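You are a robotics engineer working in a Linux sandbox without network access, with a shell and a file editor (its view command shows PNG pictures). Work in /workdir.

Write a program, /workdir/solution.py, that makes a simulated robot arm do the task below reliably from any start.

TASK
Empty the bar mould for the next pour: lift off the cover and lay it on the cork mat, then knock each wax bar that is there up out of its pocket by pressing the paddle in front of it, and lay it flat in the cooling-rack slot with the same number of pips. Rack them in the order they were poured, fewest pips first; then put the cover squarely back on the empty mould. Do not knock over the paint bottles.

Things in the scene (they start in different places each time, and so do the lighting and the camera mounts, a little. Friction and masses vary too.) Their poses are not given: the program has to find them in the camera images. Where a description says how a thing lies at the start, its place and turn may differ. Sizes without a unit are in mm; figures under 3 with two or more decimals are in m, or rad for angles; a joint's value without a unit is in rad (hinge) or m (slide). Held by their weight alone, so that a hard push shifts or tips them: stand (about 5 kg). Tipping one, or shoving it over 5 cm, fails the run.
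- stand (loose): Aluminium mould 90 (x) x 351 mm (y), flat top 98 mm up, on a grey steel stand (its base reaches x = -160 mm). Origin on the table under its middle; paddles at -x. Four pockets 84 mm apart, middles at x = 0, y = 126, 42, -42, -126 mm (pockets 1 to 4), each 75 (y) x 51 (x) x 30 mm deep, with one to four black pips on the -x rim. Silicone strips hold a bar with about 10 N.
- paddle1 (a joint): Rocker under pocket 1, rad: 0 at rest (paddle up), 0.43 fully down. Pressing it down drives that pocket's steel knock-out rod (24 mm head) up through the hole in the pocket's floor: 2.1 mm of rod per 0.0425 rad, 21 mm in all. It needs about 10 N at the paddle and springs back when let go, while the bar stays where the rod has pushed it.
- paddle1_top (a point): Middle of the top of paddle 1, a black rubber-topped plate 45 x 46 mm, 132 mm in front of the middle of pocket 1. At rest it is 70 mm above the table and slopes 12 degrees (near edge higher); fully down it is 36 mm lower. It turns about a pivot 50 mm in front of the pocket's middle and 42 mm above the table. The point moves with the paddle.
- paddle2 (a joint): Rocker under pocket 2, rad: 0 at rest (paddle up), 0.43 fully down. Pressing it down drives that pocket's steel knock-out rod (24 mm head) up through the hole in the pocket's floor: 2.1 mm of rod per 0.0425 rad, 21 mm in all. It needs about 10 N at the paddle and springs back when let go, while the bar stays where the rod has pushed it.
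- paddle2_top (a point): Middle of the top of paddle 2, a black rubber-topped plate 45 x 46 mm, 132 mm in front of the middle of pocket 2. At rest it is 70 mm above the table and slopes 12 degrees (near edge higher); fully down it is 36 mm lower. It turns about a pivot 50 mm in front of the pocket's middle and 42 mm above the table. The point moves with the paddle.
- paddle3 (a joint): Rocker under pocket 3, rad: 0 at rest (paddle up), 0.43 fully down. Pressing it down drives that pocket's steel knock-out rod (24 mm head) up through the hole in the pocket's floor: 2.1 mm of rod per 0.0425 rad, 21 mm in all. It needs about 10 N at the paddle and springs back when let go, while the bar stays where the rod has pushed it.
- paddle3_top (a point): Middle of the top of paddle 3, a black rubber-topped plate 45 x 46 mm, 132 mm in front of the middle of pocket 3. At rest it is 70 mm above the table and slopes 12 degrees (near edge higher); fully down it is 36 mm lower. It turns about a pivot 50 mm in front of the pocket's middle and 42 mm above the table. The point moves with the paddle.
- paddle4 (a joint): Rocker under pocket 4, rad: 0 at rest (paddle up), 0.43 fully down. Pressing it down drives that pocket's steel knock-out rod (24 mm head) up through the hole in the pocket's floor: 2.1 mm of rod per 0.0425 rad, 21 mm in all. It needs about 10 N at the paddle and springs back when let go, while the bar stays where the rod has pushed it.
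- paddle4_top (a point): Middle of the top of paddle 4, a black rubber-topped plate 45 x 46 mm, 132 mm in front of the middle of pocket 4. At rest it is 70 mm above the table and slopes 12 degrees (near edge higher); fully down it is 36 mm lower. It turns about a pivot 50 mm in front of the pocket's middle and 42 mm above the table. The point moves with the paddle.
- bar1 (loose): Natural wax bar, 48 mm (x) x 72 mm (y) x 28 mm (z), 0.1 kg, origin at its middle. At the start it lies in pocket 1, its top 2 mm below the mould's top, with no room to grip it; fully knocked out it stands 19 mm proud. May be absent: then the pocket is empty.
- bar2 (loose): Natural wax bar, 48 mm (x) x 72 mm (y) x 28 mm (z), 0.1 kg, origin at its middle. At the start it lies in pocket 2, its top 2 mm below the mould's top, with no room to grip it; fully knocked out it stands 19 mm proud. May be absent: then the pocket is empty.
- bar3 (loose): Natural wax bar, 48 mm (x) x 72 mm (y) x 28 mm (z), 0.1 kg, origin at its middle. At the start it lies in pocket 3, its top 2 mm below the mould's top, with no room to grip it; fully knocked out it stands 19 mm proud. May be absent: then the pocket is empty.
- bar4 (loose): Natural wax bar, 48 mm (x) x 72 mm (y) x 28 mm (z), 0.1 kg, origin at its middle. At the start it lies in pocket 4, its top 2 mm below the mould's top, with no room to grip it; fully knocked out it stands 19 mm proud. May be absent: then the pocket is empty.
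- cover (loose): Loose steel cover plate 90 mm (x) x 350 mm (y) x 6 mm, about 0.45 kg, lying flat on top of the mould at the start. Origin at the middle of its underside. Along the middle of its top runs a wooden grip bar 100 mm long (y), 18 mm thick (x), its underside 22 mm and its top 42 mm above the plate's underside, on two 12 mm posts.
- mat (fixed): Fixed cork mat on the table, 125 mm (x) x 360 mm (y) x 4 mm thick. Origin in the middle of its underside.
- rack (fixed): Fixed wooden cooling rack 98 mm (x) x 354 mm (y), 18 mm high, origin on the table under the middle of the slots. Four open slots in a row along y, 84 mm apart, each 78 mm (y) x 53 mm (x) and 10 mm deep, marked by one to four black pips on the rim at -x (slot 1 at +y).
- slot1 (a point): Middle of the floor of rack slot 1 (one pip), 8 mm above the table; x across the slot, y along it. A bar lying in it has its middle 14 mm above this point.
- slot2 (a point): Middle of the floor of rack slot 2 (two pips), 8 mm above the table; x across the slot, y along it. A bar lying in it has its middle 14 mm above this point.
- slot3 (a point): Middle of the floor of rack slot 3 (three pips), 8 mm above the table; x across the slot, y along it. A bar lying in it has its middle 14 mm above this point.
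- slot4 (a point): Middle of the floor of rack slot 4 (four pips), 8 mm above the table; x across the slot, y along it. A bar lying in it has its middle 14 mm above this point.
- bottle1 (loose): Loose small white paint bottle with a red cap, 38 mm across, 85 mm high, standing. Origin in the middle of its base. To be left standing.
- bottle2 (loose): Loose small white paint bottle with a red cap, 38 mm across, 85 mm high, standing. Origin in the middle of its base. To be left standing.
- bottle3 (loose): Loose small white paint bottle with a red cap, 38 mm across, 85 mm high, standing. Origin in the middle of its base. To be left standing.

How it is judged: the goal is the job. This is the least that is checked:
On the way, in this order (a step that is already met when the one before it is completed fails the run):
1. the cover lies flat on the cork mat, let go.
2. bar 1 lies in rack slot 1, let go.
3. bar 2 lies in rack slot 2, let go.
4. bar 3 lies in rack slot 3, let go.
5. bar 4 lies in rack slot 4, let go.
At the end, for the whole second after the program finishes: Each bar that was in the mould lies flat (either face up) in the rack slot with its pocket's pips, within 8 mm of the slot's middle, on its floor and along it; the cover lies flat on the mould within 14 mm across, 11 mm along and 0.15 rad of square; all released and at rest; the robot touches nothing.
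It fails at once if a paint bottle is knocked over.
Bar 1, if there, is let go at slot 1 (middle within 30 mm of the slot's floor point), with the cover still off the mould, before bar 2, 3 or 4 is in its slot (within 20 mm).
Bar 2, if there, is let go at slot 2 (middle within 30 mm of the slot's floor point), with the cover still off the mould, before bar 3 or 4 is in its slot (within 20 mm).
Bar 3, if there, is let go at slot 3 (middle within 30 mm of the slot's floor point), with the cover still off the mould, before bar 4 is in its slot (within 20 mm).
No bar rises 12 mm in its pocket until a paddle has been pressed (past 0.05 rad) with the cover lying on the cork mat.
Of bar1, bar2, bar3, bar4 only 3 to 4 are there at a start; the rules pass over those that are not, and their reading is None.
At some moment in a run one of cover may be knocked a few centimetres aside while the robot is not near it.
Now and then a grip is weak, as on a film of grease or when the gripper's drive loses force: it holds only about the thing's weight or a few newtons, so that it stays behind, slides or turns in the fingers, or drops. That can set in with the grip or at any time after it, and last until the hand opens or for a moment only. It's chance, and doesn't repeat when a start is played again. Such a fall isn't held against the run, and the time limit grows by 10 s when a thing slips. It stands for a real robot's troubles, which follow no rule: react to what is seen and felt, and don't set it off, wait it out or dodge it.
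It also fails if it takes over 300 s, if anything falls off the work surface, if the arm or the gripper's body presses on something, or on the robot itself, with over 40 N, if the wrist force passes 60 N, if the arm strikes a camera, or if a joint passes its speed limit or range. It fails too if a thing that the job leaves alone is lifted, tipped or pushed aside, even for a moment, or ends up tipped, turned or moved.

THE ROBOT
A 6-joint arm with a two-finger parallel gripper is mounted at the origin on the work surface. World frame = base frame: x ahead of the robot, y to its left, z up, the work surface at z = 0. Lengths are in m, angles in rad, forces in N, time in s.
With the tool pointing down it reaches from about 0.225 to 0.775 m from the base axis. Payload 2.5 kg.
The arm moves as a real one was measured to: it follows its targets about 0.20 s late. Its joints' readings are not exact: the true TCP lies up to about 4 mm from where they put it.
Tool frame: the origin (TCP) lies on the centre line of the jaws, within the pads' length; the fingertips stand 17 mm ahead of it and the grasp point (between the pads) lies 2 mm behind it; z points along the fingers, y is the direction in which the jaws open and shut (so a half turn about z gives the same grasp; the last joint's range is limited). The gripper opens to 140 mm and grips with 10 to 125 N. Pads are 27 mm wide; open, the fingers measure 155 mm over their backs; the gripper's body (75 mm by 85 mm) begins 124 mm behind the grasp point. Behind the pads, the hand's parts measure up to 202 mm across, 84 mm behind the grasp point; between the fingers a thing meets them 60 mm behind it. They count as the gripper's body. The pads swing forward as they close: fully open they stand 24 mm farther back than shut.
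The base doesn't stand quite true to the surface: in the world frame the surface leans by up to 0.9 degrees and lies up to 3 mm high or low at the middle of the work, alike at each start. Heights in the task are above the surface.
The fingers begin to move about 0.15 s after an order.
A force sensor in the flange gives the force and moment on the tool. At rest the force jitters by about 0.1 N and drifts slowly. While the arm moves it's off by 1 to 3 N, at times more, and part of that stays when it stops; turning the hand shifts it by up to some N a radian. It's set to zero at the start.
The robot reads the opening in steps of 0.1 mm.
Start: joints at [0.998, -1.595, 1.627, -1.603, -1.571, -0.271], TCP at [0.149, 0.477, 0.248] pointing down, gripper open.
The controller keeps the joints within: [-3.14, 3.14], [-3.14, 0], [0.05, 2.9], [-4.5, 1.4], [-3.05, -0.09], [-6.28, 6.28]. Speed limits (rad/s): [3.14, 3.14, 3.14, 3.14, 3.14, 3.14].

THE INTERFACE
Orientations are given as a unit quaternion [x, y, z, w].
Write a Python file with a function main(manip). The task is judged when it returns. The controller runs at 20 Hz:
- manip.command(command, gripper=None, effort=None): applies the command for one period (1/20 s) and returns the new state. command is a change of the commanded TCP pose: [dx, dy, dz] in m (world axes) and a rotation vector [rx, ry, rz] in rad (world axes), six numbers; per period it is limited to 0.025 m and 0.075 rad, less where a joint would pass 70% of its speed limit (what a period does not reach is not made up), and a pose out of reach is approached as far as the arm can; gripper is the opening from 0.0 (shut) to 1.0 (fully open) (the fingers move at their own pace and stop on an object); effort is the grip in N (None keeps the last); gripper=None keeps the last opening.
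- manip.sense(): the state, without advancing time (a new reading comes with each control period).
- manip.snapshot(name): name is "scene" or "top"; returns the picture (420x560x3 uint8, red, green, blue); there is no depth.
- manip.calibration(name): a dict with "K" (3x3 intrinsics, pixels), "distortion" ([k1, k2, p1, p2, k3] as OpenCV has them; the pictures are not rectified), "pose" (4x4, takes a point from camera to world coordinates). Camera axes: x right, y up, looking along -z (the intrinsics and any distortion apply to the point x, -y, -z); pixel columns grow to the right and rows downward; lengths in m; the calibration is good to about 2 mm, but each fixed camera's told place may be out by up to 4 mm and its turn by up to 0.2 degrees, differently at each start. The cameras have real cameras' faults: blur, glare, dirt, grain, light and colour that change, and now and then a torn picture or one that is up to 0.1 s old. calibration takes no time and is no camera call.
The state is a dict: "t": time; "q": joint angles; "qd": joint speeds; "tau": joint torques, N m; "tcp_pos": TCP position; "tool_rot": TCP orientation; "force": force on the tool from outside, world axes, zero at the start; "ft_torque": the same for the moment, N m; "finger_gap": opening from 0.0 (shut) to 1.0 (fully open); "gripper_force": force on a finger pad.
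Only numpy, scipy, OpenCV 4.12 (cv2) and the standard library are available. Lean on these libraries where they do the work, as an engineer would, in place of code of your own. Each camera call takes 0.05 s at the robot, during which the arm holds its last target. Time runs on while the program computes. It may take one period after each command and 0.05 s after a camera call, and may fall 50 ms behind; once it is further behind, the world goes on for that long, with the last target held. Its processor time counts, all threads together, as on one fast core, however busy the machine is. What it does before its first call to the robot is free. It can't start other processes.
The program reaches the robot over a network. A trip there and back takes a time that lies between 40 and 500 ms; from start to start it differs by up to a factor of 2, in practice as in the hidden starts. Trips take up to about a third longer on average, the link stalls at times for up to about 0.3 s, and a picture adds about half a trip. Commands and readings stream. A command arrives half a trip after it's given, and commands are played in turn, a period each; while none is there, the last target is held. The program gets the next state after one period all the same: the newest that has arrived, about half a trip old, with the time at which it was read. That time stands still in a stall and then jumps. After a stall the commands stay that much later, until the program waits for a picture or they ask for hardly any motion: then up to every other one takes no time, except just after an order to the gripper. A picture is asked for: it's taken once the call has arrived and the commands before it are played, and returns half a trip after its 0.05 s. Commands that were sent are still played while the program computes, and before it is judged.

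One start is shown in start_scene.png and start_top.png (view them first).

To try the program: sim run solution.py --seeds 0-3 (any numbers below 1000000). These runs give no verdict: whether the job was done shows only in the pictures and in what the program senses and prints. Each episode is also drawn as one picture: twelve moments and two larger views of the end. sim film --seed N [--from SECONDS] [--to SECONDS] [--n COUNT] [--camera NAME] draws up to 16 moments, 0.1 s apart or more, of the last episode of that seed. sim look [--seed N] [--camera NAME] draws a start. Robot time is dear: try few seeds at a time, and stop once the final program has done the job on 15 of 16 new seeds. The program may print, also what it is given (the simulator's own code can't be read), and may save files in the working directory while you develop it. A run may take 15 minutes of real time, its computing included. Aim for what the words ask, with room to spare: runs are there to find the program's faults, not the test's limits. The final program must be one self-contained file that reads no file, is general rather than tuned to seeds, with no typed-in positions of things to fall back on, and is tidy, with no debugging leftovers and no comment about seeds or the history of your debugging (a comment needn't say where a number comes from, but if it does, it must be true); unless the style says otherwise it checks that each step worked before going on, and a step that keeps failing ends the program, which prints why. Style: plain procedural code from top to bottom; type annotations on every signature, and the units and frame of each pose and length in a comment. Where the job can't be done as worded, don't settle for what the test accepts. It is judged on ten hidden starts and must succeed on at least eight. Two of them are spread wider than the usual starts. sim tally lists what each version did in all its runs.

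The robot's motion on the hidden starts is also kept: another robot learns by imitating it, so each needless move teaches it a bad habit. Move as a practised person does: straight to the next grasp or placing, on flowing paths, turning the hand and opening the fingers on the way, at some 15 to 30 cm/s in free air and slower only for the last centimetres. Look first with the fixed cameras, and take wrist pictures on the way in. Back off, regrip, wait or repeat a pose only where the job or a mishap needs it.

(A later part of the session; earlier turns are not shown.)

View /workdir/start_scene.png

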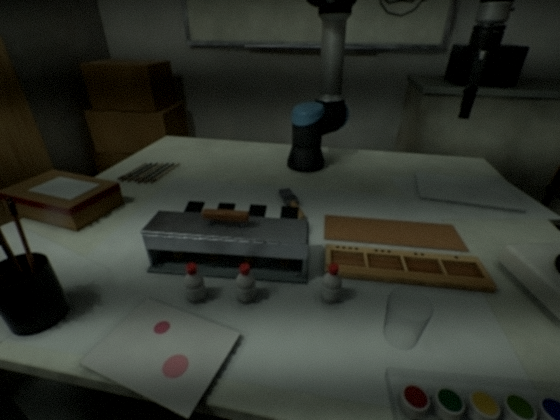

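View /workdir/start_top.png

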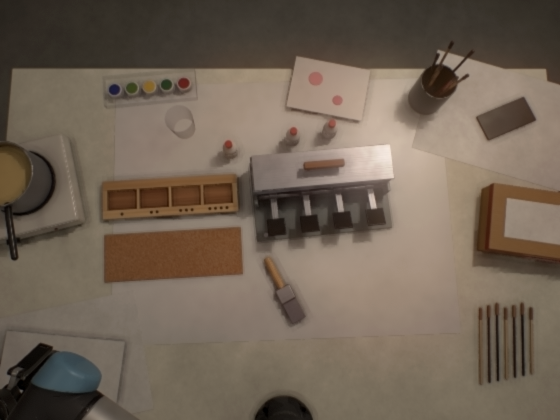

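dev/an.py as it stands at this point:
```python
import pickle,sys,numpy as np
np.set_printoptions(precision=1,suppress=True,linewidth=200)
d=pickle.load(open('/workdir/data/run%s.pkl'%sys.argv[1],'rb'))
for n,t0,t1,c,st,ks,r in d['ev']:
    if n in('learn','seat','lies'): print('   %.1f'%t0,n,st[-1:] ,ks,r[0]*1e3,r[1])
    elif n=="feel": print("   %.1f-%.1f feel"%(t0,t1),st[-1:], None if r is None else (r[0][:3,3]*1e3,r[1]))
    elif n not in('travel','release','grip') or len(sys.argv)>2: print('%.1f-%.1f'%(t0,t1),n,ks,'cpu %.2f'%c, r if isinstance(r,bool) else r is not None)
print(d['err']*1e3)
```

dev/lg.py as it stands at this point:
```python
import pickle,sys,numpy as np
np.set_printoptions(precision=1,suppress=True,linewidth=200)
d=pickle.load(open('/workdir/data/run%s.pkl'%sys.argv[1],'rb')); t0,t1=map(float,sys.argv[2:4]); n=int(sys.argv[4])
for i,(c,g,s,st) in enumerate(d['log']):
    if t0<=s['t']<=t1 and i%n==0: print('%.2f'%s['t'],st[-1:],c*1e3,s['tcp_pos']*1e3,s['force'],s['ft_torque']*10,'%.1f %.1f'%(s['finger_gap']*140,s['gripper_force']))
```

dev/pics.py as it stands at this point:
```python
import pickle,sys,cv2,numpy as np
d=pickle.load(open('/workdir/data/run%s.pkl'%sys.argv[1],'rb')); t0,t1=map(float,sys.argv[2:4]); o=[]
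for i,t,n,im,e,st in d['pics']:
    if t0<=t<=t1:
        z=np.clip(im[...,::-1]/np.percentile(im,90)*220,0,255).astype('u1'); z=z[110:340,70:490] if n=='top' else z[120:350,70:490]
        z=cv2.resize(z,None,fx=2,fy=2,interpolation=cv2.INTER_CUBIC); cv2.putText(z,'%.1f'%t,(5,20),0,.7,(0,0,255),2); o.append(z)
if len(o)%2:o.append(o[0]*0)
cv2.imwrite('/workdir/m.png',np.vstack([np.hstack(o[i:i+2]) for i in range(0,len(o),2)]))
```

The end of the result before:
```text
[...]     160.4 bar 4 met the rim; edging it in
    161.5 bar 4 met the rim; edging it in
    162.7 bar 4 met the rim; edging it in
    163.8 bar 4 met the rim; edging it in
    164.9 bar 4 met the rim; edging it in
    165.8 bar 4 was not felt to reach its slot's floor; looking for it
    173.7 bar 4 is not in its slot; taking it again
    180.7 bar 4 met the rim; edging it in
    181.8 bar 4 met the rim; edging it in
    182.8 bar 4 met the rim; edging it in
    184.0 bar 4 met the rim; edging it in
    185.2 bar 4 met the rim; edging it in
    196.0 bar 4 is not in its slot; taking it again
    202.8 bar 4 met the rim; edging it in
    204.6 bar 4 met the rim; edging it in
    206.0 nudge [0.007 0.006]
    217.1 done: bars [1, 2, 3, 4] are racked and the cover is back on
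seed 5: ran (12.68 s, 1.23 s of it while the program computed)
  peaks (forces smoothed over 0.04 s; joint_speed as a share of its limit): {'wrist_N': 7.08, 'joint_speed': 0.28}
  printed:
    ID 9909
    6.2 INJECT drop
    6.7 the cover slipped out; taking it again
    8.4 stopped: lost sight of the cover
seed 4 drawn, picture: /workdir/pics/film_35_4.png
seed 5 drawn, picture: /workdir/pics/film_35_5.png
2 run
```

```bash
cd /workdir; python dev/an.py 17030 | tail -8; python dev/lg.py 17030 22.6 23.2 1;  python dev/an.py 49593 | sed -n '/take_from/,$p'; python dev/pics.py 17030 18 24; cp m.png m1.png; python dev/pics.py 9909 8 9; python -c "
import cv2,numpy as np
a=cv2.imread('m1.png');b=cv2.imread('m.png')[:460]
import os;os.system('python dev/pics.py 49593 18 45');c=cv2.imread('m.png')[:920]
cv2.imwrite('m.png',np.vstack([a,b,c]))"
```

View /workdir/m.png

```bash
cd /workdir; python - <<'E'
import pickle,numpy as np
from scipy.spatial.transform import Rotation as R
np.set_printoptions(precision=1,suppress=True,linewidth=200)
d=pickle.load(open('data/run26672.pkl','rb'))
for n,t0,t1,c,st,ks,r in d['ev']:
    if n=='feel' and st[-1]=='lay_in_slot' and r is not None and t0<131:
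        P,F,T=r; lev=lambda F,T,L:(lambda t:np.array([-t[1],t[0]])/F[2]*1e3)(T-np.cross([0,0,-L],F))
        print('%.1f'%t1,P[:3,3]*1e3,F,lev(F,T,.37))
E
python dev/lg.py 26672 56.9 58.8 1; python dev/lg.py 26672 3.6 4.9 2
```

```text
11.6-14.5 knock_out [0] cpu 0.07 False
   16.8 learn ('take_from_pocket',) [] [-1.8] True
14.5-16.8 take_from_pocket [0] cpu 0.06 True
16.8-18.2 lay_in_slot [0] cpu 0.04 False
   20.1-20.4 feel ('stand_clear',) None
18.4-20.4 stand_clear [] cpu 0.05 False
18.4-20.4 find_bar [0] cpu 0.16 True
[ -2.3  -0.6 -11.   -2.8   0.3  -3.2   0.7   1.9  -0.9   1.6   0.    0.9  -1.3   0.2  -0.8]
22.64 ('travel',) [594.5 210.3 163.7] [544.  162.9 166.3] [-0.5  1.6  1.2] [1.4 4.3 0.2] 0.0 0.0
22.70 ('travel',) [602.7 217.9 160.3] [553.8 172.  166.2] [-1.   2.4  1.1] [1.1 4.3 0.1] 0.0 0.0
22.74 ('travel',) [610.4 224.9 154.7] [560.9 178.5 166.1] [-1.4  1.4  0.5] [1.2 4.4 0.3] 0.0 0.0
22.79 ('travel',) [617.2 231.2 146.4] [569.3 186.2 165.9] [-2.2  1.5  1.1] [1.3 4.6 0.3] 0.0 0.0
22.84 ('travel',) [622.6 236.1 135.8] [577.8 194.  165.3] [-1.3  2.6  0.2] [1.  4.7 0.2] 0.0 0.0
22.89 ('travel',) [626.4 239.6 123.4] [586.2 201.7 163.9] [-2.6  1.7  1.4] [1.  4.4 0.4] 0.0 0.0
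22.94 ('travel',) [628.7 241.7 110.5] [594.4 209.2 161.2] [-1.2  2.2  0.3] [1.2 4.5 0.3] 0.0 0.0
22.99 ('travel',) [629.8 242.7  99.2] [602.1 216.4 156.8] [-2.2  2.1  0.9] [1.1 4.4 0.4] 0.0 0.0
23.05 ('travel',) [630.2 243.1  90. ] [610.3 223.9 149.1] [-2.   2.7  0.3] [1.4 4.1 0.5] 0.0 0.0
23.09 ('travel',) [630.2 243.1  82.9] [615.2 228.5 142. ] [-1.1  3.2  1.1] [1.5 4.3 0.5] 0.0 0.0
   16.8 learn ('take_from_pocket',) [] [0.] True
14.3-16.8 take_from_pocket [0] cpu 0.06 True
16.8-18.2 lay_in_slot [0] cpu 0.03 False
   20.2-20.5 feel ('stand_clear',) None
18.4-20.5 stand_clear [] cpu 0.05 False
18.4-20.5 find_bar [0] cpu 0.16 True
   22.9-26.2 feel ('feel_top',) (array([550.8,  71.1,  41.9]), array([-1.3,  0.4,  4.7]))
20.5-26.4 feel_top [] cpu 0.14 True
   26.4 lies ('recover_bar',) [] [  13.8 -347.7   -9.4    9.3  -46.8 1210.1] False
   26.4 lies ('recover_bar',) [] [ -11.1   94.   -74.4    5.6  -46.7 1057.8] False
   27.0-27.2 feel ('recover_bar',) (array([551.3,  71.4,  46.2]), array([-1.4,  5.2, 10.3]))
   30.0-30.1 feel ('stand_clear',) None
27.9-30.1 stand_clear [] cpu 0.05 False
27.9-30.1 find_bar [0] cpu 0.14 True
   32.5-35.3 feel ('feel_top',) (array([552.4,  72. ,  41.8]), array([-2.1,  0.5,  6.2]))
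30.1-35.5 feel_top [] cpu 0.13 True
   35.5 lies ('recover_bar',) [] [  13.9 -348.4   -9.6  -18.5    7.  1211.6] False
   35.5 lies ('recover_bar',) [] [ -11.    93.3  -74.6  -17.7    8.2 1059.3] False
   36.0-37.4 feel ('recover_bar',) (array([552.4,  71.8,  38.6]), array([-0.9,  0.6,  5.3]))
37.8-37.9 lay_in_slot [0] cpu 0.00 False
   40.2-40.4 feel ('stand_clear',) None
38.2-40.4 stand_clear [] cpu 0.05 False
38.2-40.4 find_bar [0] cpu 0.16 True
   42.9-45.2 feel ('feel_top',) (array([549.9,  65.5,  41.8]), array([-1.5,  0.4,  4.9]))
40.4-45.5 feel_top [] cpu 0.12 True
   45.5 lies ('recover_bar',) [] [  11.9 -355.3   -9.6  -17.8   15.2 1297.9] False
   45.5 lies ('recover_bar',) [] [ -14.1   86.7  -74.6  -16.3   16.2 1145.6] False
   46.0-46.2 feel ('recover_bar',) (array([550.3,  66.8,  48.1]), array([ 0.7, 14.9, 14.5]))
   49.0-49.1 feel ('stand_clear',) None
46.9-49.1 stand_clear [] cpu 0.05 False
46.9-49.1 find_bar [0] cpu 0.15 True
   51.5-54.0 feel ('feel_top',) (array([550.3,  64.9,  41.8]), array([-2.2,  0.2,  6.5]))
49.1-54.3 feel_top [] cpu 0.11 True
   54.3 lies ('recover_bar',) [] [  12.6 -355.1   -9.6   -3.9   -6.7 1294.1] False
   54.3 lies ('recover_bar',) [] [ -13.3   86.8  -74.6   -4.4   -6.3 1141.7] False
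   54.8-55.0 feel ('recover_bar',) (array([550.7,  66.1,  47.8]), array([ 0.5, 10.5, 11.9]))
   57.5-57.6 feel ('stand_clear',) None
55.4-57.6 stand_clear [] cpu 0.05 False
55.4-57.6 find_bar [0] cpu 0.14 True
   60.2-67.7 feel ('feel_top',) None
57.6-68.3 feel_top [] cpu 0.24 True
   68.8-72.2 feel ('recover_bar',) None
[ -1.    2.1 -10.5  -0.5   0.6  -2.5   0.    0.4  -0.1  -0.4  -0.6   0.9   0.2   0.3   0.8]
```

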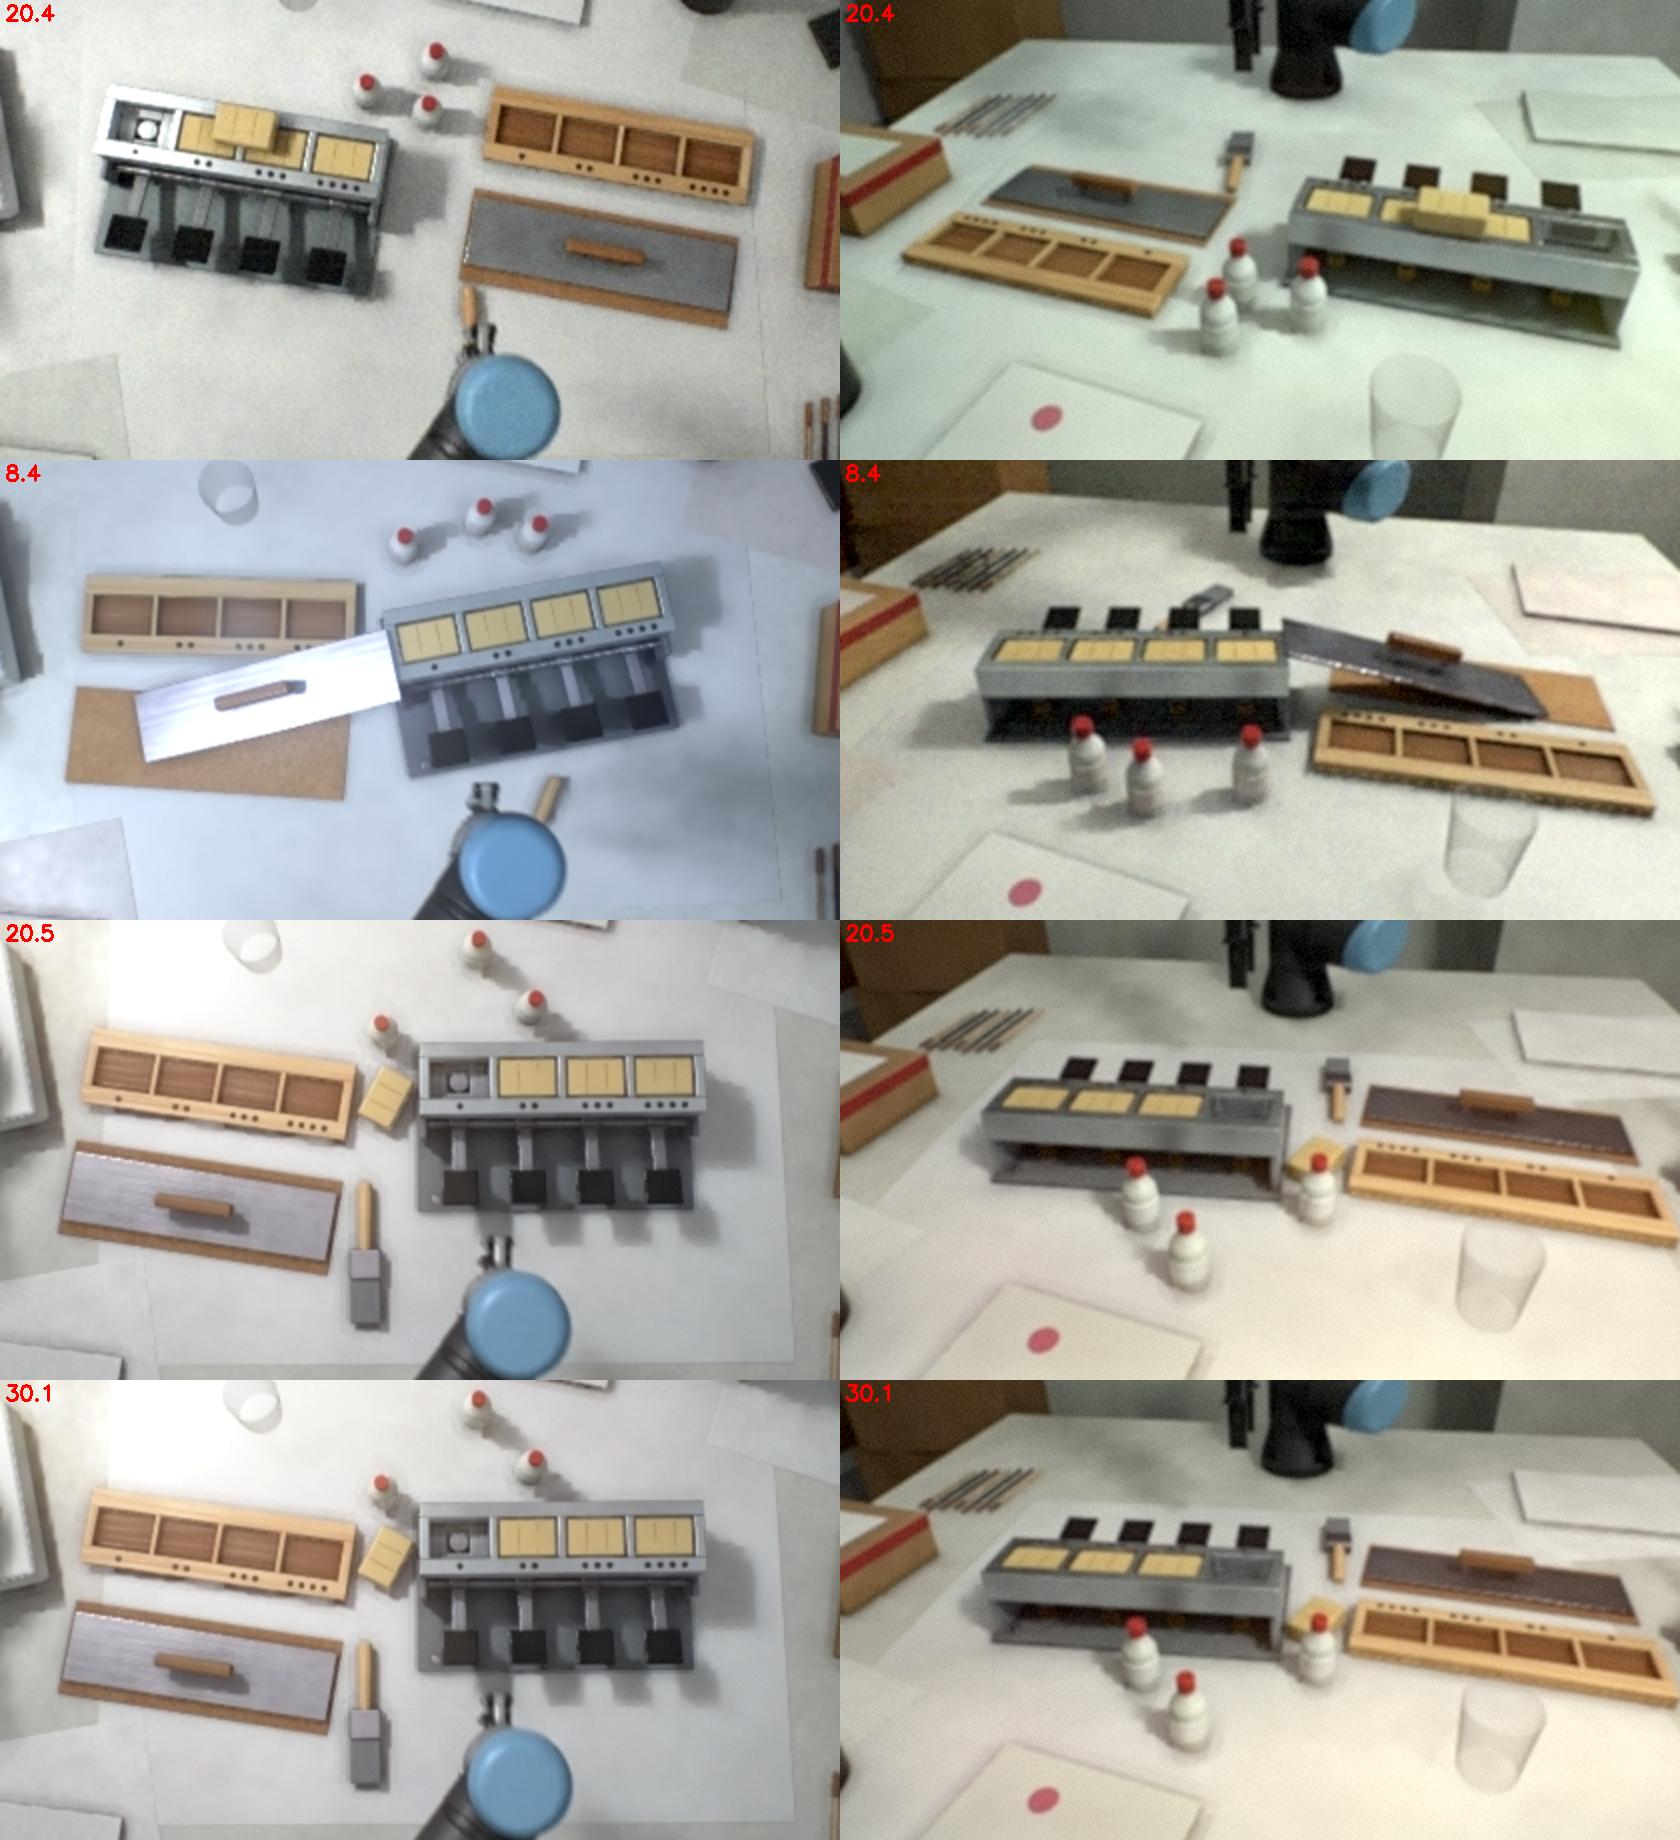

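```text
43.5 [ 590.  -154.3   48.7] [-2.9  1.   8.1] [40.8 10.6]
45.5 [ 587.  -155.    38.9] [-2.1  1.3  8.1] [-20.2   8.6]
57.3 [ 577.8 -243.3   49. ] [0.3 2.1 6.1] [-18.3 -14.1]
58.6 [ 580.4 -242.3   46.6] [-2.  3.  7.] [ -0.1 -16.6]
59.9 [ 580.8 -239.5   44.8] [-7.6  4.4 17.2] [ 8.1 -3.4]
61.0 [ 578.  -239.3   44. ] [-2.   2.   8.1] [-7. -1.]
62.1 [ 580.8 -239.8   44. ] [-2.5  2.4  7.2] [ 16.7 -34.1]
82.5 [ 566.3 -315.6   49.1] [-1.7  1.6  7.3] [-14.2   4. ]
83.9 [ 569.5 -317.1   46. ] [-0.6 -1.3  6.1] [16.4 15.7]
85.3 [ 567.8 -318.8   43.6] [ 3.2 -0.   6.1] [-15.1  20.1]
86.5 [ 569.5 -320.7   42.7] [-1.   2.1  6.5] [ 15.8 -41.9]
87.6 [ 568.1 -318.6   42.9] [-0.4 -2.   6.1] [14.7 38.5]
105.8 [ 566.7 -315.6   50.6] [0.6 2.  6.3] [-34.2 -31.2]
107.5 [ 569.2 -314.9   44.3] [-3.6  0.2 12.3] [16.1  4.4]
124.9 [ 566.5 -315.9   47.8] [-2.2  0.9 10.8] [ -8.4 -11.2]
126.0 [ 569.2 -314.6   48.1] [-2.  -0.7  6.8] [47.7 39. ]
127.2 [ 566.8 -315.9   47.6] [-1.5  3.6 11.6] [-10.8 -31.8]
128.5 [ 568.2 -313.4   47.4] [-2.1  0.8  7.5] [31.2 16.2]
129.8 [ 565.7 -314.6   47. ] [-1.9  3.1 12. ] [ -2.8 -29.3]
56.92 ('feel',) [ 577.5 -243.3   49. ] [ 577.4 -243.2   52.5] [ 0.8 -0.7 -0.8] [ 0.   0.1 -0. ] 47.4 10.8
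56.97 ('feel',) [ 577.5 -243.3   48.5] [ 577.4 -243.2   52.2] [ 1.  -0.7 -0.9] [-0.  -0.1  0. ] 47.4 10.8
57.02 ('feel',) [ 577.5 -243.3   48.2] [ 577.4 -243.3   51.8] [ 0.9 -0.5 -0.3] [ 0.1 -0.1 -0. ] 47.4 10.8
57.07 ('feel',) [ 577.5 -243.3   47.8] [ 577.5 -243.3   51.4] [0.1 0.4 4. ] [ 2.1  2.6 -0.2] 47.4 11.2
57.12 ('feel',) [ 577.5 -243.3   47.4] [ 577.6 -243.4   51.1] [0.6 0.8 5.6] [ 2.5  1.6 -0.2] 47.4 11.3
57.17 ('feel',) [ 577.5 -243.3   47.1] [ 577.7 -243.4   50.5] [0.9 0.9 5.7] [ 3.3  0.4 -0.1] 47.4 11.4
57.22 ('feel',) [ 577.5 -243.3   46.5] [ 577.8 -243.3   50. ] [0.7 1.1 5.9] [ 4.2 -0.1 -0. ] 47.4 11.4
57.26 ('feel',) [ 577.5 -243.3   46. ] [ 577.8 -243.3   49.6] [1.1 1.3 5.9] [ 4.7 -0.2  0. ] 47.4 11.4
57.33 ('feel',) [ 577.5 -243.4   45.6] [ 577.8 -243.3   49. ] [1.1 1.3 6.2] [ 5.6 -0.1  0. ] 47.4 11.5
57.37 ('lay_in_slot',) [ 577.5 -243.3   46.4] [ 577.8 -243.3   48.6] [0.7 1.5 5.8] [ 5.9 -0.2  0.1] 47.4 11.5
57.42 ('lay_in_slot',) [ 577.5 -243.3   48.9] [ 577.9 -243.3   48.2] [1.1 1.8 5.7] [ 6.3 -0.2  0.1] 47.4 11.5
57.47 ('lay_in_slot',) [ 577.5 -243.3   51.3] [ 577.9 -243.2   47.7] [1.2 2.1 5.9] [ 6.8 -0.4  0.1] 47.4 11.5
57.52 ('lay_in_slot',) [ 577.8 -243.2   52. ] [ 577.9 -243.2   47.2] [1.2 2.2 6. ] [ 7.4 -0.9  0.3] 47.4 11.6
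57.57 ('lay_in_slot',) [ 579.5 -242.6   52. ] [ 577.9 -243.2   47. ] [1.4 2.3 5.7] [ 7.3 -1.6  0.3] 47.4 11.6
57.62 ('lay_in_slot',) [ 580.3 -242.4   52. ] [ 577.8 -243.2   47.2] [ 1.6 -0.1  1.1] [ 0.9 -2.5  0.2] 47.4 11.2
57.66 ('feel',) [ 580.3 -242.4   52. ] [ 577.5 -243.2   47.7] [ 0.7 -0.4 -1.4] [-0.   0.3  0.2] 47.4 11.0
57.72 ('feel',) [ 580.3 -242.4   52. ] [ 577.5 -243.2   48.8] [ 0.7 -0.2 -0.9] [0.1 0.2 0.1] 47.4 11.0
57.77 ('feel',) [ 580.3 -242.4   52. ] [ 577.8 -243.1   49.9] [ 0.9 -0.6 -0.7] [-0.1  0.2  0.2] 47.4 11.0
57.82 ('feel',) [ 580.3 -242.4   52. ] [ 578.4 -243.    50.6] [ 1.3 -0.4 -1.2] [ 0.1 -0.1  0.1] 47.4 11.0
57.87 ('feel',) [ 580.3 -242.4   52. ] [ 579.  -242.8   51.1] [ 1.  -0.6 -1. ] [ 0.2 -0.1  0. ] 47.4 11.0
57.92 ('feel',) [ 580.3 -242.4   52. ] [ 579.5 -242.6   51.4] [ 1.1 -0.8 -0.9] [ 0.  0. -0.] 47.4 11.0
57.96 ('feel',) [ 580.3 -242.4   50.7] [ 579.7 -242.5   51.5] [ 0.8 -0.7 -1. ] [0.1 0.  0.1] 47.4 11.0
58.02 ('feel',) [ 580.3 -242.4   49.5] [ 579.9 -242.4   51.7] [ 0.8 -0.5 -1. ] [0.3 0.  0. ] 47.4 11.0
58.06 ('feel',) [ 580.3 -242.4   48.2] [ 580.  -242.4   51.7] [ 0.8 -0.7 -1. ] [ 0.  -0.1  0.1] 47.4 11.0
58.11 ('feel',) [ 580.3 -242.4   47.7] [ 580.1 -242.4   51.8] [ 0.6 -0.8 -1.1] [0.1 0.  0.1] 47.4 11.0
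58.11 ('feel',) [ 580.3 -242.4   47.7] [ 580.1 -242.4   51.8] [ 0.6 -0.8 -1.1] [0.1 0.  0.1] 47.4 11.0
58.22 ('feel',) [ 580.3 -242.4   47.7] [ 580.2 -242.4   51.2] [ 0.3 -0.8 -0.7] [ 0.1  0.2 -0. ] 47.4 11.0
58.27 ('feel',) [ 580.3 -242.4   47.2] [ 580.3 -242.4   50.4] [ 0.7 -1.  -0.9] [0.1 0.1 0. ] 47.4 11.0
58.32 ('feel',) [ 580.3 -242.4   46.4] [ 580.2 -242.3   49.7] [ 1.  -1.1 -1. ] [ 0.  -0.1  0. ] 47.4 11.0
58.37 ('feel',) [ 580.3 -242.4   45.7] [ 580.2 -242.3   49. ] [ 0.5 -0.9 -1.1] [-0.   0.1  0. ] 47.4 11.0
58.42 ('feel',) [ 580.3 -242.4   45. ] [ 580.2 -242.3   48.4] [ 0.7 -1.  -1.1] [-0.1  0.1 -0.2] 47.4 11.0
58.47 ('feel',) [ 580.4 -242.4   44.4] [ 580.3 -242.3   48. ] [ 0.7 -0.7 -0.8] [-0.   0.1  0.1] 47.4 11.0
58.52 ('feel',) [ 580.4 -242.4   44. ] [ 580.3 -242.4   47.4] [ 1.2 -0.8 -0.6] [ 0.  -0.1  0.1] 47.4 11.0
58.57 ('feel',) [ 580.4 -242.4   43.4] [ 580.3 -242.3   46.9] [0.1 1.2 5.3] [ 4.7  4.1 -0.4] 47.4 11.5
58.62 ('feel',) [ 580.4 -242.4   42.9] [ 580.4 -242.3   46.6] [-1.3  2.2  7. ] [8.6 7.5 0.1] 47.4 11.7
58.67 ('lay_in_slot',) [ 580.4 -242.4   43.8] [ 580.5 -242.2   46. ] [-1.3  3.1  7.2] [9.8 7.3 0.7] 47.4 11.7
58.72 ('lay_in_slot',) [ 580.3 -242.4   46.4] [ 580.5 -242.2   45.5] [-0.9  3.6  7.6] [10.4  7.2  0.6] 47.4 11.7
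58.77 ('lay_in_slot',) [ 580.3 -242.4   48.9] [ 580.5 -242.2   45. ] [-4.6  5.5 16.6] [17.3 18.8  0.7] 47.4 12.5
3.62 ('grip',) [543.4 301.7 132.3] [543.5 301.8 143.5] [ 2.  -0.4  0.1] [-0.2 -0.6  0.2] 60.0 0.0
3.70 ('grip',) [543.4 301.7 132.3] [543.4 301.8 138.1] [ 1.3 -1.1  0. ] [-0.3 -0.5  0. ] 60.0 0.0
3.78 ('grip',) [543.4 301.7 132.3] [543.4 301.7 135.1] [ 1.7 -0.7  0.1] [-0.3 -0.6  0.1] 57.7 0.0
3.92 ('grip',) [543.4 301.7 132.3] [543.4 301.7 133. ] [ 1.4 -0.7  0.1] [-0.1 -0.6  0.1] 25.2 0.0
3.97 ('travel',) [543.4 301.7 133.4] [543.6 301.7 133. ] [4.5 0.4 0.6] [ 2.4 -7.9  0.3] 17.4 11.1
3.97 ('travel',) [543.5 301.8 140.6] [543.6 301.7 133. ] [4.5 0.4 0.6] [ 2.4 -7.9  0.3] 17.4 11.1
4.21 ('travel',) [543.5 301.8 148.6] [543.6 301.8 132.6] [ 2.3 -1.   1.4] [ 0.3 -3.6  0.2] 17.4 11.5
4.29 ('travel',) [543.4 301.4 156.4] [543.6 301.8 132.5] [ 2.3 -1.1  1.4] [ 0.3 -3.6  0.2] 17.4 11.5
4.41 ('travel',) [540.9 290.9 162.9] [543.4 301.7 133.4] [ 2.1 -1.1 -1.2] [ 0.3 -3.6  0.2] 17.4 11.1
4.51 ('travel',) [536.  270.2 166.7] [543.4 301.7 137.6] [ 2.6 -0.9 -1.8] [ 0.3 -2.4  0.1] 17.4 10.1
4.61 ('travel',) [529.8 243.5 168.4] [543.5 301.8 144. ] [ 2.  -0.9 -1.4] [ 0.  -0.8  0.2] 17.3 9.7
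4.71 ('travel',) [523.4 216.5 168.8] [543.4 300.8 151.2] [ 2.6 -0.   0.3] [ 1.4 -2.8 -0.1] 15.5 1.7
4.81 ('release',) [520.2 203.  168.9] [541.8 294.2 157.9] [ 2.  -0.2  0.5] [ 1.6 -0.7  0.1] 0.0 0.0
```

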